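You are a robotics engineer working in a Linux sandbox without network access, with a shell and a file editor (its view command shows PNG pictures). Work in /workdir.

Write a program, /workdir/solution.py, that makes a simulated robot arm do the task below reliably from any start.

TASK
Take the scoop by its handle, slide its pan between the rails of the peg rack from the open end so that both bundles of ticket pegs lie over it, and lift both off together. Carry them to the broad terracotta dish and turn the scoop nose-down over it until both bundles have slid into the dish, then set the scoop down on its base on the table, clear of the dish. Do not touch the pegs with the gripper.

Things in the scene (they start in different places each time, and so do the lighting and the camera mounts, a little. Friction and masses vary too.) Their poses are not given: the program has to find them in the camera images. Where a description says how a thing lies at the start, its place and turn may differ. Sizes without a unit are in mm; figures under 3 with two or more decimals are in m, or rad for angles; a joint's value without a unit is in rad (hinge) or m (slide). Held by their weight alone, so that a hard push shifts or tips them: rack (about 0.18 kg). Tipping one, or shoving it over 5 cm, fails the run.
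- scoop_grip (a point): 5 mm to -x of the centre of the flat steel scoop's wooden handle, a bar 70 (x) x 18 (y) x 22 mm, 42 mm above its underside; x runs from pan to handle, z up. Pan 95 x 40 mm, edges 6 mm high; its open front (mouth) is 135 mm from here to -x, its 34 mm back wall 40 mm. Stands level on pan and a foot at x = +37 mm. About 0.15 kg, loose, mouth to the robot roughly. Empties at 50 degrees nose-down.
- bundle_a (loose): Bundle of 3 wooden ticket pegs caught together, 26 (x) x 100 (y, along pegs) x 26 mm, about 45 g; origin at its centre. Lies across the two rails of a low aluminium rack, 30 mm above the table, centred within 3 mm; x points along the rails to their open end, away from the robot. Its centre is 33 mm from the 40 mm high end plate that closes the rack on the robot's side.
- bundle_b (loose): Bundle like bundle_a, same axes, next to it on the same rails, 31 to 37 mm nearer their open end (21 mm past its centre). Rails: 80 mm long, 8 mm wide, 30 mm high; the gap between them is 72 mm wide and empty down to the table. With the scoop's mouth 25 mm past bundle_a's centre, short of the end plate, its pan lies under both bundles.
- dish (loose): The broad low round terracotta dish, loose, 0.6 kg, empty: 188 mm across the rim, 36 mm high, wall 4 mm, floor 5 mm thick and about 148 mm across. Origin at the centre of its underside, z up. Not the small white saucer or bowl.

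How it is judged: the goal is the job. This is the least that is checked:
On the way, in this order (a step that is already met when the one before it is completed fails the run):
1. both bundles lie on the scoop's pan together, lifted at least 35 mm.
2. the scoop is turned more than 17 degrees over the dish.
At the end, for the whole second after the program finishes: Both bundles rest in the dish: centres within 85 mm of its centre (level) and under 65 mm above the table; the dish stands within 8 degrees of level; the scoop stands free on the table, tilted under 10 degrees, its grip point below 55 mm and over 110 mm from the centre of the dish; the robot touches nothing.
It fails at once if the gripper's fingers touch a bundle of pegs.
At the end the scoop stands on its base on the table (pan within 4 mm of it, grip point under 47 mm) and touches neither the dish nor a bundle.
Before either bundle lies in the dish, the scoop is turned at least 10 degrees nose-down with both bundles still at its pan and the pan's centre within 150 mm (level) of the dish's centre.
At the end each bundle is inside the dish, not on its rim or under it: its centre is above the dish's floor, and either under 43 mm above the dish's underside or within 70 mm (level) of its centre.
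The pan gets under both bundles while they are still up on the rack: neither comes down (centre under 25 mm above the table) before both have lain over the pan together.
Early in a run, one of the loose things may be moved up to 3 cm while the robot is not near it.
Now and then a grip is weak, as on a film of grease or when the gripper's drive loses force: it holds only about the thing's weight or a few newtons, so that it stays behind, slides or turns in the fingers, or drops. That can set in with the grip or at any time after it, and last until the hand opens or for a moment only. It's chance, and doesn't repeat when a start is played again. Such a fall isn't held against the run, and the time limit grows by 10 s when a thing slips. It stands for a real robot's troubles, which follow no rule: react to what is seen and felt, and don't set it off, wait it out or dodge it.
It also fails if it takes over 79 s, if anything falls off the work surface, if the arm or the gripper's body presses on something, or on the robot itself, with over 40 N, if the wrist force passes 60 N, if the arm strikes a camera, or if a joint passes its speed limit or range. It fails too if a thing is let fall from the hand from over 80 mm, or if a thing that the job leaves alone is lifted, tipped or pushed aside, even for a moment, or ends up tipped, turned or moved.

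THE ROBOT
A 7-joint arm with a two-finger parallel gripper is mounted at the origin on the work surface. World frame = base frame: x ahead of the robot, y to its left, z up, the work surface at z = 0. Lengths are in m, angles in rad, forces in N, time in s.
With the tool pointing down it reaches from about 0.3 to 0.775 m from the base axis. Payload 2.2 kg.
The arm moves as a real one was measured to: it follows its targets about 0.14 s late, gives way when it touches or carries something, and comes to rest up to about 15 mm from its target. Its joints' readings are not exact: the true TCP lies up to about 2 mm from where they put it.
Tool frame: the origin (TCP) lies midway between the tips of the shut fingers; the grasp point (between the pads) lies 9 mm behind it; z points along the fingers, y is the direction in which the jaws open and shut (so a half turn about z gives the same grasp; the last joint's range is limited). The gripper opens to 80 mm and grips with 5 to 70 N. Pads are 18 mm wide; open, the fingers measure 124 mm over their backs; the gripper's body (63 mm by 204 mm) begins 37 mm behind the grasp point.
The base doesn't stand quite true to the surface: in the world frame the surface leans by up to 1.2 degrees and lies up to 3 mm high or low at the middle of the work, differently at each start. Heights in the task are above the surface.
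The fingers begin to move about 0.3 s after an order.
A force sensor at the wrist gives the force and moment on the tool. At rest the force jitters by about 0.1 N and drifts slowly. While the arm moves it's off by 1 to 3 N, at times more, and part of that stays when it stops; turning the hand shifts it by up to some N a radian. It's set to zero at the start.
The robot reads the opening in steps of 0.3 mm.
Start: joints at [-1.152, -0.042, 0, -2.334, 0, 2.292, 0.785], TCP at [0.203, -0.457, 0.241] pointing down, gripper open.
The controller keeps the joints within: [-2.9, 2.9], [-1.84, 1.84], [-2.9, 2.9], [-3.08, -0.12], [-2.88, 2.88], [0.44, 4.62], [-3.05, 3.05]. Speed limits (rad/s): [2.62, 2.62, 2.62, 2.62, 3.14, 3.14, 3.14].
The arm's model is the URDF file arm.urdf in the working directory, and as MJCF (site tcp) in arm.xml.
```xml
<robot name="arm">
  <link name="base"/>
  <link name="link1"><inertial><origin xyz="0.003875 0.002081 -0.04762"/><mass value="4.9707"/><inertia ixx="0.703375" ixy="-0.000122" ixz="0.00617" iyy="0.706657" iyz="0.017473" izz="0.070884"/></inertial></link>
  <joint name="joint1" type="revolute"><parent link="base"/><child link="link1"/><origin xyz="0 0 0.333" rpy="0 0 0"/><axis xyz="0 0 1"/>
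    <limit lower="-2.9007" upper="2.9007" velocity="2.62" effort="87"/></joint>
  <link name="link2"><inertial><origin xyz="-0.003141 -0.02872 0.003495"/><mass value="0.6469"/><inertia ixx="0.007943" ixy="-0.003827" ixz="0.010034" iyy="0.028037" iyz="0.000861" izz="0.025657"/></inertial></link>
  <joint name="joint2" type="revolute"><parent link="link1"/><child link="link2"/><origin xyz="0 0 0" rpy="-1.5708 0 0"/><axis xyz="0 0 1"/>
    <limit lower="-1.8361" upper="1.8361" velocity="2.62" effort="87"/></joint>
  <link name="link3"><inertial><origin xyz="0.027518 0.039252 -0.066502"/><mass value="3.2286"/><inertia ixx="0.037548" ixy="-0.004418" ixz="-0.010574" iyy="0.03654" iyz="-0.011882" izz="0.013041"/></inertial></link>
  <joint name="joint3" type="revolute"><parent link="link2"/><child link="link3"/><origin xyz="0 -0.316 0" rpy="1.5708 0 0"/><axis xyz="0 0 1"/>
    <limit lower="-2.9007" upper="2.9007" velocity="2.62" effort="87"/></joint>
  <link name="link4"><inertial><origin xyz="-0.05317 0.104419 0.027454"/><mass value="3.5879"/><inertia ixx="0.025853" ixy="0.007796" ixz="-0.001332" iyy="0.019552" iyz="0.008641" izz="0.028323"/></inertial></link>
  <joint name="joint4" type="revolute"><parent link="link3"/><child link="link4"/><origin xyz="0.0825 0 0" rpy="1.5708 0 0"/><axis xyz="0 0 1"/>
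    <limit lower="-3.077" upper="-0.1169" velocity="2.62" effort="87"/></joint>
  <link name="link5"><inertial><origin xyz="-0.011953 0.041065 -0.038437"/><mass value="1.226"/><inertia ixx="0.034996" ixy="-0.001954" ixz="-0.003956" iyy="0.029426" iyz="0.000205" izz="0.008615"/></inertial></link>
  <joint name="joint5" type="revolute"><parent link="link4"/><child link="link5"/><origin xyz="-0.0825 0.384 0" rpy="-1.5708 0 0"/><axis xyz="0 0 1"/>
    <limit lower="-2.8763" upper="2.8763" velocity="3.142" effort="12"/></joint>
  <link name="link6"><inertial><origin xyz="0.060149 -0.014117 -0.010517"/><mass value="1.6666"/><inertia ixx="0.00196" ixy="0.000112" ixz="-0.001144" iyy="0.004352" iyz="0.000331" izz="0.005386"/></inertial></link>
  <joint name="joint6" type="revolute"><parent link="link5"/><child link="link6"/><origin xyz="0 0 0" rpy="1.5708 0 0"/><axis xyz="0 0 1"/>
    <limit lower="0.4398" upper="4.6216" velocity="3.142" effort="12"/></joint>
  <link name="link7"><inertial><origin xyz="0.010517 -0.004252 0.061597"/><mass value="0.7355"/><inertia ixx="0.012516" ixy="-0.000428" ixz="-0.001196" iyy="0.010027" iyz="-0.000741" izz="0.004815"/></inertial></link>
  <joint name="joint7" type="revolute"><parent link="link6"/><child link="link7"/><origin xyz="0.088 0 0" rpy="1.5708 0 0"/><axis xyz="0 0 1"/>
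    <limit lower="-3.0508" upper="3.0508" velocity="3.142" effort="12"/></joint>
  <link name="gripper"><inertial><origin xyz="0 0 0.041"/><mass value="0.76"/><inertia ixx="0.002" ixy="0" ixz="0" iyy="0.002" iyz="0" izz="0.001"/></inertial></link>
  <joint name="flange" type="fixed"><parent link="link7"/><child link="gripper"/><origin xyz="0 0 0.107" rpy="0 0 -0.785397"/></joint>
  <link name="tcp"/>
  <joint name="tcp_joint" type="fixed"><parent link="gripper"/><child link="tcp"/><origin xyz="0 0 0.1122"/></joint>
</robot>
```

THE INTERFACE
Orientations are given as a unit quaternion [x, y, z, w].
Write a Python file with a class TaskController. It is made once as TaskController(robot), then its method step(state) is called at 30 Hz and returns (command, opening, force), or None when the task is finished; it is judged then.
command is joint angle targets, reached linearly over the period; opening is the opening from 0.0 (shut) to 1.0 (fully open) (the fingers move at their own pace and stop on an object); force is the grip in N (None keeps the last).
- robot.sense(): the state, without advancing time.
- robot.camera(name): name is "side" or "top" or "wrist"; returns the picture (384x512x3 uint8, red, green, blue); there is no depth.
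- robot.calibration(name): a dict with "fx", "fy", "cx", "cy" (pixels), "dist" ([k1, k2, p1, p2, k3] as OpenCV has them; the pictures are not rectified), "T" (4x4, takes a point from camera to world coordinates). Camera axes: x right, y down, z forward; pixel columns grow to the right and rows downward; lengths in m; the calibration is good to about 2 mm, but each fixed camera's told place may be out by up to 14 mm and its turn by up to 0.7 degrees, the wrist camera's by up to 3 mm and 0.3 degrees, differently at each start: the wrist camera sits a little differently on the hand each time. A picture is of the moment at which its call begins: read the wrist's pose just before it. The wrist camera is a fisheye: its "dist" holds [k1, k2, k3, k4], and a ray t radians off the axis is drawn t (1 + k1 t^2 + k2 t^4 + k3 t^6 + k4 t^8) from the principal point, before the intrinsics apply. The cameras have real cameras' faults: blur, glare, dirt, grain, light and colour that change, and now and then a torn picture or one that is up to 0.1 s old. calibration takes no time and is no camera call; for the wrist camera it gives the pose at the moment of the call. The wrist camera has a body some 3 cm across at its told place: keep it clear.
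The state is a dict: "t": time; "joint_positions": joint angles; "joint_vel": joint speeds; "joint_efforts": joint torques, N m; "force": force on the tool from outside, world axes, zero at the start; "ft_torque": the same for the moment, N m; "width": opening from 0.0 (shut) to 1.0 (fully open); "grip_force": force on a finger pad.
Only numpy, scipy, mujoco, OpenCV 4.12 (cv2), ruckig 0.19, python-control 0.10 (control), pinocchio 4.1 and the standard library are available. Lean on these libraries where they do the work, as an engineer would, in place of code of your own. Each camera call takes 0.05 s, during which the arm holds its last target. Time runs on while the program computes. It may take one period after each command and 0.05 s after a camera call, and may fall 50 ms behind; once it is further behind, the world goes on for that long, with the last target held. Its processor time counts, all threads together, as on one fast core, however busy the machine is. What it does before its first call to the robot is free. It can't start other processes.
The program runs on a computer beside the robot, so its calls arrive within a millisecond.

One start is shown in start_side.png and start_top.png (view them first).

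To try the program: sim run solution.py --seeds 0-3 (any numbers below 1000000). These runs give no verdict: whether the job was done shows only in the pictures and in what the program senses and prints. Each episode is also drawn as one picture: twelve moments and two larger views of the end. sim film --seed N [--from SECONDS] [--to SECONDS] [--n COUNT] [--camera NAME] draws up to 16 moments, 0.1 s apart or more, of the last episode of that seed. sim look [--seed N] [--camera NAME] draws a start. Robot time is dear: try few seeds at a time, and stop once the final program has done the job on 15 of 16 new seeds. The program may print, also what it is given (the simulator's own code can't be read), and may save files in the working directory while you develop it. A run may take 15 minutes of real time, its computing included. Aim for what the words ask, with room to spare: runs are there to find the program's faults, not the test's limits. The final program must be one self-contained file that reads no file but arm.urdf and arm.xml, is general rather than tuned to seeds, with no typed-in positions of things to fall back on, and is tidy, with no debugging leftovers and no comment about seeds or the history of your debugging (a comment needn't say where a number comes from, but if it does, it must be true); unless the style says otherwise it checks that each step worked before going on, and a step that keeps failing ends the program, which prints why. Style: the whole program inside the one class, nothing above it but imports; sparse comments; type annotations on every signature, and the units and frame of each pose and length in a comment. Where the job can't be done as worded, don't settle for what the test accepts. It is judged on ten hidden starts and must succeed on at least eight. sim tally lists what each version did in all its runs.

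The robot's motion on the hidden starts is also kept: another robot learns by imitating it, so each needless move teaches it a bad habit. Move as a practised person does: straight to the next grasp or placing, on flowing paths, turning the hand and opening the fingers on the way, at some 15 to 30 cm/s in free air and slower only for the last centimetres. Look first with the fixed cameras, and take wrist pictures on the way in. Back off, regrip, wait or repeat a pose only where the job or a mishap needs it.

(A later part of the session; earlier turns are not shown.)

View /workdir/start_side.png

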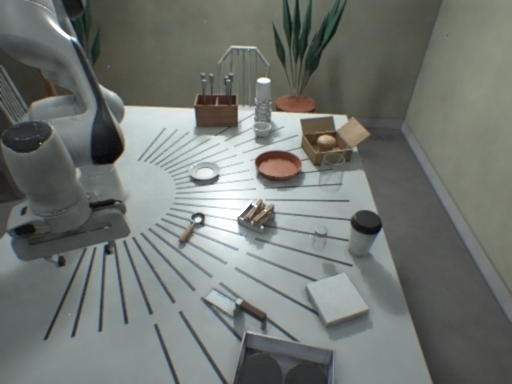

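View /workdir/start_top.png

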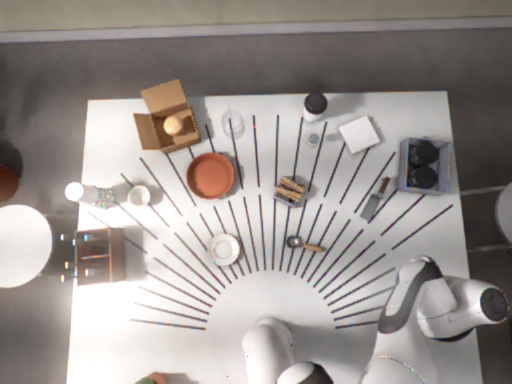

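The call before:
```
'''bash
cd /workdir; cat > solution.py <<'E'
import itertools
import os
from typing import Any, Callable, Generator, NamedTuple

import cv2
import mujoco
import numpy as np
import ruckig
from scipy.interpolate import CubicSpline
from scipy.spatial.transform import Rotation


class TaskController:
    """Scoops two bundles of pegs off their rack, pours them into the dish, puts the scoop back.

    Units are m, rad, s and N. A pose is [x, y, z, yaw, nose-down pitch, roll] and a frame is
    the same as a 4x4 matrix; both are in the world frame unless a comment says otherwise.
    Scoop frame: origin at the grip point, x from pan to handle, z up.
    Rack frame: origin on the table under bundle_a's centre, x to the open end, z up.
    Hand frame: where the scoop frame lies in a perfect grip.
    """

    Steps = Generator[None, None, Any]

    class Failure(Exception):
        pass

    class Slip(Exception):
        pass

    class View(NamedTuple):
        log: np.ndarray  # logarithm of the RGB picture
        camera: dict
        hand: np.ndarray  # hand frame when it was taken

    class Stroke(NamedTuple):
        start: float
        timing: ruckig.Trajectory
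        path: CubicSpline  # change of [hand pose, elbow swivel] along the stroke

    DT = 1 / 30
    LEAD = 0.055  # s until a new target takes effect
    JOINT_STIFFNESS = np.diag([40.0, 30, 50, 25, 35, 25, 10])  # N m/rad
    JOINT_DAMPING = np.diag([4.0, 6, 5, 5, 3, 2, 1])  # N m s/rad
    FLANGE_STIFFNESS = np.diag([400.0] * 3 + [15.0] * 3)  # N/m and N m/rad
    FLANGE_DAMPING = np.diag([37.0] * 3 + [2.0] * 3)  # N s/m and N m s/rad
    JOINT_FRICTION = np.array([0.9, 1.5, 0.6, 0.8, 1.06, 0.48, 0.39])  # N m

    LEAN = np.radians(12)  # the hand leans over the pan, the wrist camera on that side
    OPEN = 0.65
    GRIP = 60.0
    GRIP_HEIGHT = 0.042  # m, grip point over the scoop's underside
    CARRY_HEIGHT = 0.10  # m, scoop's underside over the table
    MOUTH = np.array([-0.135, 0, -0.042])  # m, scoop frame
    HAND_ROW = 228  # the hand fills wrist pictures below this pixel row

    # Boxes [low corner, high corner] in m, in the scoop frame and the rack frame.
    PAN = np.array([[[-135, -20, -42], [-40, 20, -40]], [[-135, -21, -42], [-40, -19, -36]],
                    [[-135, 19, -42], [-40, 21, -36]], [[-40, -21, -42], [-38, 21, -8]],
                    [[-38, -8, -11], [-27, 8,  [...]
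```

View /tmp/a.png

```text
[0.494 0.372] [0.486  0.148  0.1047] [ 0.57   -0.256  -0.2094] [0.9  0.35 1.94] 0.43
[ 0.49  -0.312] [ 0.522   0.032  -0.1047] [ 0.622  -0.26   -0.1047] [0.86 0.3  1.02] 0.42
[0.562 0.404] [ 0.454  -0.056  -0.3142] [ 0.614  -0.264  -0.2094] [0.91 0.41 1.69] 0.43
[ 0.558 -0.288] [ 0.534  -0.088  -0.4189] [0.566 0.208 0.   ] [0.86 0.51 2.38] 0.42
[0.522 0.38 ] [ 0.49   -0.064  -0.2094] [ 0.618  -0.3     0.3142] [0.88 0.46 2.21] 0.43
[ 0.51 -0.24] [ 0.55    0.024  -0.1047] [0.602 0.3   0.   ] [0.83 0.52 2.18] 0.44
[ 0.558 -0.28 ] [ 0.45    0.008  -0.2094] [0.522  0.364  0.3142] [0.79 0.39 1.65] 0.43
[0.454 0.264] [0.45   0.052  0.1047] [ 0.478  -0.36   -0.3142] [0.86 0.36 2.08] 0.45
[ 0.382 -0.312] [0.506  0.056  0.2094] [0.49   0.22   0.4189] [0.85 0.45 1.57] 0.46
[0.466 0.26 ] [ 0.482   0.032  -0.2094] [ 0.454  -0.356  -0.1047] [0.89 0.4  1.92] 0.43
[0.414 0.264] [0.442 0.068 0.   ] [ 0.546 -0.328  0.   ] [0.89 0.39 1.57] 0.44
[ 0.378 -0.26 ] [ 0.518  -0.024  -0.4189] [ 0.546   0.228  -0.1047] [0.81 0.35 1.81] 0.44
[ 0.49 -0.22] [ 0.622  -0.048  -0.4189] [ 0.614   0.14   -0.2094] [0.85 0.49 1.04] 0.43
[0.442 0.172] [ 0.514  -0.084  -0.4189] [ 0.578  -0.36    0.1047] [0.78 0.39 1.15] 0.44
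[0.39  0.292] [ 0.422   0.104  -0.1047] [ 0.478  -0.152   0.3142] [0.86 0.37 2.55] 0.39
[0.534 0.396] [0.594  0.06   0.3142] [ 0.518  -0.164   0.1047] [0.85 0.4  1.88] 0.46
[ 0.49  -0.308] [ 0.534 -0.104  0.   ] [0.638  0.296  0.3142] [0.86 0.37 1.89] 0.41
[0.53  0.296] [ 0.562 -0.052  0.   ] [ 0.546  -0.312  -0.3142] [0.88 0.46 1.89] 0.46
[0.43  0.212] [ 0.49    0.032  -0.1047] [ 0.578  -0.228  -0.2094] [0.88 0.47 2.01] 0.4
[0.422 0.356] [ 0.51    0.068  -0.3142] [ 0.634  -0.248   0.2094] [0.83 0.51 2.  ] 0.38
scoop [ 0.61   -0.292   0.3142] 0.9765 [ 0.6104 -0.2957  0.042   0.3159  0.      0.    ] 0.5305 [ 0.45 -0.29  0.28] 0.067
scoop [ 0.6104 -0.2917  0.3142] 1.0817 [ 0.6113 -0.2951  0.0418  0.3155  0.      0.    ] 0.5377 [ 0.46 -0.26  0.27] 0.062
scoop [ 0.6108 -0.2914  0.3142] 1.1365 [ 0.6112 -0.2944  0.0402  0.3081  0.      0.    ] 0.5276 [ 0.45 -0.25  0.26] 0.06
scoop [ 0.6112 -0.2911  0.3142] 1.1381 [ 0.6124 -0.2955  0.0395  0.3093  0.      0.    ] 0.5421 [ 0.45 -0.25  0.25] 0.061
scoop [ 0.6113 -0.2911  0.3142] 1.1495 [ 0.611  -0.2948  0.0398  0.3043  0.      0.    ] 0.5604 [ 0.47 -0.28  0.24] 0.061
scoop [ 0.6112 -0.2908  0.3142] 1.1201 [ 0.6102 -0.2946  0.0405  0.3004  0.      0.    ] 0.5845 [ 0.5  -0.3   0.23] 0.062
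scoop [ 0.611  -0.2908  0.3142] 1.1601 [ 0.6112 -0.292   0.0412  0.3218  0.      0.    ] 0.6043 [ 0.51 -0.31  0.21] 0.058
scoop [ 0.611  -0.2906  0.3142] 1.203 [ 0.6102 -0.2924  0.0412  0.3217  0.      0.    ] 0.6249 [ 0.51 -0.32  0.19] 0.058
scoop [ 0.6102 -0.2924  0.3142] 1.2743 [ 0.6101 -0.2922  0.0412  0.3277  0.      0.    ] 0.6346 [ 0.51 -0.32  0.16] 0.058
scoop [ 0.6102 -0.2922  0.3142] 1.2605 [ 0.6104 -0.2921  0.0412  0.3285  0.      0.    ] 0.6372 [ 0.51 -0.32  0.15] 0.072
rack [ 0.493  -0.06   -0.1047] 0.4518 [ 0.4942 -0.0597  0.     -0.1321  0.      0.    ] 0.4662 [ 0.53 -0.22  0.21] 0.024
rack [ 0.4932 -0.0557 -0.1047] 0.5477 [ 0.4929 -0.0496 -0.0003 -0.1776  0.      0.    ] 0.4537 [ 0.53 -0.13  0.21] 0.028
rack [ 0.4925 -0.0507 -0.1047] 0.5803 [ 0.4904 -0.0509  0.0008 -0.1914  0.      0.    ] 0.4788 [ 0.53 -0.07  0.22] 0.021
rack [ 0.4919 -0.0549 -0.1047] 0.5761 [ 0.4944 -0.0532  0.0015 -0.1216  0.      0.    ] 0.5223 [ 0.53 -0.06  0.22] 0.02
rack [ 0.4919 -0.0549 -0.1047] 0.5737 [ 0.4946 -0.0532  0.0015 -0.1204  0.      0.    ] 0.5194 [ 0.53 -0.06  0.22] 0.02
dish [ 0.522   0.388  -0.6283] 0.7124 [0.48 0.14 0.25] 0.003
dish [ 0.522   0.388  -0.6283] 0.7991 [0.48 0.19 0.26] 0.003
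dish [ 0.522   0.388  -0.6283] 0.8814 [0.48 0.24 0.26] 0.003
dish [ 0.522   0.388  -0.6283] 0.9341 [0.48 0.29 0.26] 0.003
dish [ 0.522   0.388  -0.6283] 0.9488 [0.49 0.34 0.26] 0.003
dish [ 0.522   0.388  -0.6283] 0.9494 [0.49 0.37 0.26] 0.003
dish [ 0.522   0.388  -0.6283] 0.9536 [0.5  0.37 0.26] 0.003
dish [ 0.522   0.388  -0.6283] 0.9571 [0.5  0.37 0.25] 0.003
scoop [ 0.622  -0.272  -0.3142] 0.8964 [ 0.6244 -0.2703  0.042  -0.1033  0.      0.    ] 0.4635 [ 0.46 -0.31  0.29] 0.059
scoop [ 0.6244 -0.2703 -0.2094] 0.8048 [ 0.6233 -0.2717  0.046  -0.1099  0.      0.    ] 0.4903 [ 0.48 -0.26  0.27] 0.057
scoop [ 0.6279 -0.271  -0.2094] 0.7406 [ 0.6244 -0.2723  0.0468 -0.1221  0.      0.    ] 0.4931 [ 0.48 -0.22  0.26] 0.058
scoop [ 0.6244 -0.2717 -0.1047] 0.7999 [ 0.623  -0.2715  0.0468 -0.1264  0.      0.    ] 0.5116 [ 0.48 -0.21  0.25] 0.06
scoop [ 0.6313 -0.2597 -0.1047] 0.7931 [ 0.6252 -0.2622  0.0462 -0.0509  0.      0.    ] 0.4829 [ 0.49 -0.21  0.24] 0.059
scoop [ 0.6284 -0.2715 -0.2094] 0.8824 [ 0.6251 -0.2717  0.0452 -0.1212  0.      0.    ] 0.5411 [ 0.5  -0.22  0.23] 0.059
scoop [ 0.6291 -0.2715 -0.2094] 0.9333 [ 0.6249 -0.2717  0.0445 -0.12    0.      0.    ] 0.5503 [ 0.51 -0.23  0.21] 0.059
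scoop [ 0.6291 -0.2717 -0.2094] 0.9468 [ 0.6251 -0.2714  0.0412 -0.1155  0.      0.    ] 0.552 [ 0.51 -0.23  0.18] 0.058
scoop [ 0.6291 -0.2717 -0.2094] 1.1602 [ 0.6266 -0.2723  0.0422 -0.1183  0.      0.    ] 0.5783 [ 0.51 -0.23  0.16] 0.059
scoop [ 0.6251 -0.2717 -0.2094] 1.1148 [ 0.6266 -0.2718  0.0428 -0.1153  0.      0.    ] 0.5761 [ 0.51 -0.23  0.15] 0.06
rack [ 0.469  -0.072  -0.2094] 0.4235 [ 0.4681 -0.0604  0.     -0.2915  0.      0.    ] 0.4705 [ 0.52 -0.23  0.18] 0.024
rack [ 0.4711 -0.0684 -0.3142] 0.4459 [ 0.473  -0.075   0.011  -0.2591  0.      0.    ] 0.4419 [ 0.52 -0.23  0.22] 0.022
rack [ 0.4696 -0.0677 -0.3142] 0.4575 [ 0.4718 -0.0632  0.0035 -0.2954  0.      0.    ] 0.4571 [ 0.52 -0.21  0.22] 0.024
rack [ 0.4708 -0.0632 -0.3142] 0.4953 [ 0.4705 -0.0665  0.0008 -0.2766  0.      0.    ] 0.4699 [ 0.52 -0.14  0.21] 0.024
rack [ 0.4708 -0.0585 -0.3142] 0.4997 [ 0.4687 -0.0621  0.0015 -0.3015  0.      0.    ] 0.5299 [ 0.51 -0.08  0.22] 0.021
rack [ 0.4695 -0.0632 -0.3142] 0.4966 [ 0.4693 -0.0638  0.0023 -0.2938  0.      0.    ] 0.5278 [ 0.5  -0.06  0.22] 0.022
rack [ 0.4683 -0.0638 -0.3142] 0.5083 [ 0.4705 -0.0646  0.0025 -0.2655  0.      0.    ] 0.5459 [ 0.5  -0.06  0.22] 0.021
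rack [ 0.4683 -0.0638 -0.3142] 0.5078 [ 0.4707 -0.0646  0.0028 -0.2663  0.      0.    ] 0.5441 [ 0.5  -0.06  0.22] 0.021
dish [ 0.574   0.408  -0.6283] 0.8693 [0.48 0.17 0.25] 0.003
dish [ 0.574   0.408  -0.6283] 0.9163 [0.49 0.22 0.26] 0.003
dish [ 0.574   0.412  -0.6283] 0.8976 [0.5  0.27 0.26] 0.003
dish [ 0.574   0.408  -0.6283] 0.933 [0.51 0.32 0.26] 0.003
dish [ 0.574   0.412  -0.6283] 0.9415 [0.52 0.37 0.26] 0.003
dish [ 0.574   0.412  -0.6283] 0.9648 [0.53 0.4  0.26] 0.003
dish [ 0.574   0.412  -0.6283] 0.9618 [0.54 0.4  0.26] 0.003
dish [ 0.574   0.412  -0.6283] 0.9674 [0.54 0.4  0.25] 0.003
scoop [ 0.582  -0.276   0.1047] 0.5131 [ 0.5784 -0.2728  0.042  -0.1396  0.      0.    ] 0.4184 [ 0.45 -0.31  0.29] 0.06
scoop [ 0.5744 -0.2768 -0.2094] 0.5626 [ 0.5781 -0.2748  0.0492 -0.1461  0.      0.    ] 0.4635 [ 0.46 -0.26  0.27] 0.061
scoop [ 0.5783 -0.2778 -0.2094] 0.6989 [ 0.575  -0.2747  0.0503 -0.156   0.      0.    ] 0.4902 [ 0.46 -0.22  0.26] 0.06
scoop [ 0.5821 -0.2787 -0.2094] 0.751 [ 0.5773 -0.2759  0.05   -0.1758  0.      0.    ] 0.4739 [ 0.45 -0.2   0.25] 0.06
scoop [ 0.5853 -0.2788 -0.2094] 0.7732 [ 0.5786 -0.274   0.049  -0.1495  0.      0.    ] 0.4862 [ 0.45 -0.21  0.24] 0.059
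scoop [ 0.5853 -0.2787 -0.2094] 0.8325 [ 0.5809 -0.2747  0.0478 -0.149   0.      0.    ] 0.5046 [ 0.47 -0.22  0.23] 0.062
scoop [ 0.5826 -0.2787 -0.2094] 0.8645 [ 0.5799 -0.2745  0.0465 -0.1486  0.      0.    ] 0.5152 [ 0.47 -0.22  0.21] 0.06
scoop [ 0.5799 -0.2785 -0.2094] 0.7826 [ 0.5803 -0.2744  0.0452 -0.1449  0.      0.    ] 0.5001 [ 0.47 -0.22  0.18] 0.061
scoop [ 0.5883 -0.2785 -0.2094] 0.9929 [ 0.582  -0.2749  0.0443 -0.1388  0.      0.    ] 0.5108 [ 0.47 -0.22  0.16] 0.059
scoop [ 0.5843 -0.2745 -0.2094] 1.0025 [ 0.5819 -0.275   0.044  -0.1445  0.      0.    ] 0.5134 [ 0.47 -0.22  0.15] 0.061
rack [0.501  0.124  0.2094] 0.5915 [0.5011 0.1281 0.     0.2012 0.     0.    ] 0.4713 [ 0.5  -0.02  0.22] 0.025
rack [0.5001 0.1281 0.2094] 0.5755 [ 0.5012  0.1283 -0.0003  0.1989  0.      0.    ] 0.4781 [0.51 0.04 0.22] 0.024
rack [0.5001 0.1322 0.2094] 0.4919 [0.5013 0.1291 0.001  0.2112 0.     0.    ] 0.4713 [0.51 0.09 0.22] 0.023
rack [0.5002 0.1323 0.2094] 0.4557 [0.5009 0.1302 0.001  0.1883 0.     0.    ] 0.5024 [0.51 0.14 0.23] 0.021
rack [0.5002 0.1291 0.2094] 0.49 [0.5019 0.1327 0.0012 0.1932 0.     0.    ] 0.5161 [0.51 0.17 0.22] 0.022
rack [0.5003 0.1302 0.2094] 0.4737 [0.5016 0.1328 0.0015 0.1948 0.     0.    ] 0.5161 [0.51 0.16 0.22] 0.021
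rack [0.5006 0.1287 0.2094] 0.4853 [0.5017 0.1329 0.0017 0.196  0.     0.    ] 0.5147 [0.51 0.16 0.22] 0.021
dish [ 0.506   0.352  -0.6283] 0.8657 [0.48 0.16 0.18] 0.003
dish [ 0.506   0.352  -0.6283] 0.8573 [0.48 0.16 0.18] 0.003
dish [ 0.506   0.356  -0.6283] 0.8544 [0.48 0.16 0.2 ] 0.003
dish [ 0.506   0.356  -0.6283] 0.8732 [0.49 0.16 0.23] 0.003
dish [ 0.506   0.356  -0.6283] 0.867 [0.48 0.16 0.24] 0.003
dish [ 0.506   0.356  -0.6283] 0.8934 [0.47 0.2  0.25] 0.003
dish [ 0.506   0.356  -0.6283] 0.9023 [0.46 0.25 0.25] 0.003
dish [ 0.506   0.356  -0.6283] 0.8845 [0.46 0.3  0.26] 0.003
dish [ 0.506   0.352  -0.6283] 0.8819 [0.46 0.34 0.26] 0.003
dish [ 0.506   0.352  -0.6283] 0.8827 [0.46 0.37 0.26] 0.003
dish [ 0.506   0.352  -0.6283] 0.8842 [0.47 0.37 0.26] 0.003
dish [ 0.506   0.352  -0.6283] 0.8856 [0.47 0.37 0.25] 0.003
scoop [0.59  0.296 0.   ] 0.6846 [ 0.5902  0.2995  0.042  -0.005   0.      0.    ] 0.439 [0.46 0.14 0.27] 0.075
scoop [0.5942 0.2955 0.1047] 0.5753 [0.5891 0.2961 0.0445 0.0812 0.     0.    ] 0.4427 [0.46 0.19 0.26] 0.073
scoop [0.5896 0.2978 0.    ] 0.6358 [0.5909 0.296  0.0428 0.0458 0.     0.    ] 0.4799 [0.46 0.23 0.25] 0.077
scoop [0.5942 0.2961 0.    ] 0.7051 [0.5928 0.297  0.0415 0.0473 0.     0.    ] 0.4896 [0.47 0.27 0.24] 0.074
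scoop [0.5949 0.3001 0.    ] 0.7147 [0.5915 0.2979 0.04   0.053  0.     0.    ] 0.5324 [0.48 0.29 0.23] 0.076
scoop [0.5955 0.297  0.    ] 0.7677 [0.5917 0.297  0.039  0.0406 0.     0.    ] 0.5532 [0.49 0.31 0.22] 0.077
scoop [0.5957 0.297  0.    ] 0.8406 [0.5909 0.2967 0.0385 0.0438 0.     0.    ] 0.5697 [0.5  0.31 0.2 ] 0.063
scoop [0.5995 0.297  0.    ] 0.9801 [0.5925 0.2971 0.0388 0.0437 0.     0.    ] 0.5773 [0.5  0.31 0.17] 0.063
scoop [0.6037 0.297  0.    ] 1.0093 [0.5931 0.2969 0.0392 0.0415 0.     0.    ] 0.5384 [0.5  0.31 0.15] 0.062
scoop [0.6005 0.2969 0.    ] 1.0209 [0.5909 0.2967 0.0395 0.0403 0.     0.    ] 0.5317 [0.5  0.31 0.15] 0.063
rack [ 0.541   0.036  -0.2094] 0.5374 [ 0.5386  0.0256  0.     -0.1481  0.      0.    ] 0.434 [0.54 0.21 0.22] 0.028
rack [ 0.5416  0.0296 -0.2094] 0.5359 [ 0.5397  0.0254  0.0003 -0.1563  0.      0.    ] 0.4359 [0.56 0.15 0.22] 0.027
rack [ 0.5421  0.0215 -0.1047] 0.5514 [ 0.5429  0.0274  0.     -0.1938  0.      0.    ] 0.4145 [0.57 0.09 0.22] 0.024
rack [ 0.5427  0.0216 -0.1047] 0.5 [ 0.5399  0.0239  0.0003 -0.1652  0.      0.    ] 0.4074 [0.58 0.04 0.22] 0.022
rack [ 0.5389  0.0214 -0.1047] 0.5265 [ 0.5416  0.0221  0.0008 -0.1128  0.      0.    ] 0.4583 [0.58 0.03 0.22] 0.022
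rack [ 0.5406  0.0199 -0.1047] 0.534 [ 0.5393  0.0238  0.001  -0.1733  0.      0.    ] 0.4708 [0.58 0.03 0.22] 0.023
rack [ 0.5389  0.0198 -0.1047] 0.5283 [ 0.5393  0.024   0.001  -0.1733  0.      0.    ] 0.4681 [0.58 0.03 0.22] 0.021
dish [ 0.51   -0.212  -0.6283] 0.9262 [0.55 0.   0.24] 0.003
dish [ 0.51   -0.212  -0.6283] 0.9394 [ 0.54 -0.06  0.24] 0.003
dish [ 0.51   -0.216  -0.6283] 0.9457 [ 0.52 -0.12  0.25] 0.003
dish [ 0.51   -0.216  -0.6283] 0.9522 [ 0.51 -0.17  0.25] 0.003
dish [ 0.51   -0.216  -0.6283] 0.9457 [ 0.49 -0.22  0.26] 0.004
dish [ 0.51   -0.216  -0.6283] 0.9392 [ 0.49 -0.22  0.26] 0.003
dish [ 0.514  -0.216  -0.6283] 0.9401 [ 0.5  -0.22  0.26] 0.003
dish [ 0.514  -0.216  -0.6283] 0.9499 [ 0.49 -0.22  0.24] 0.003
```

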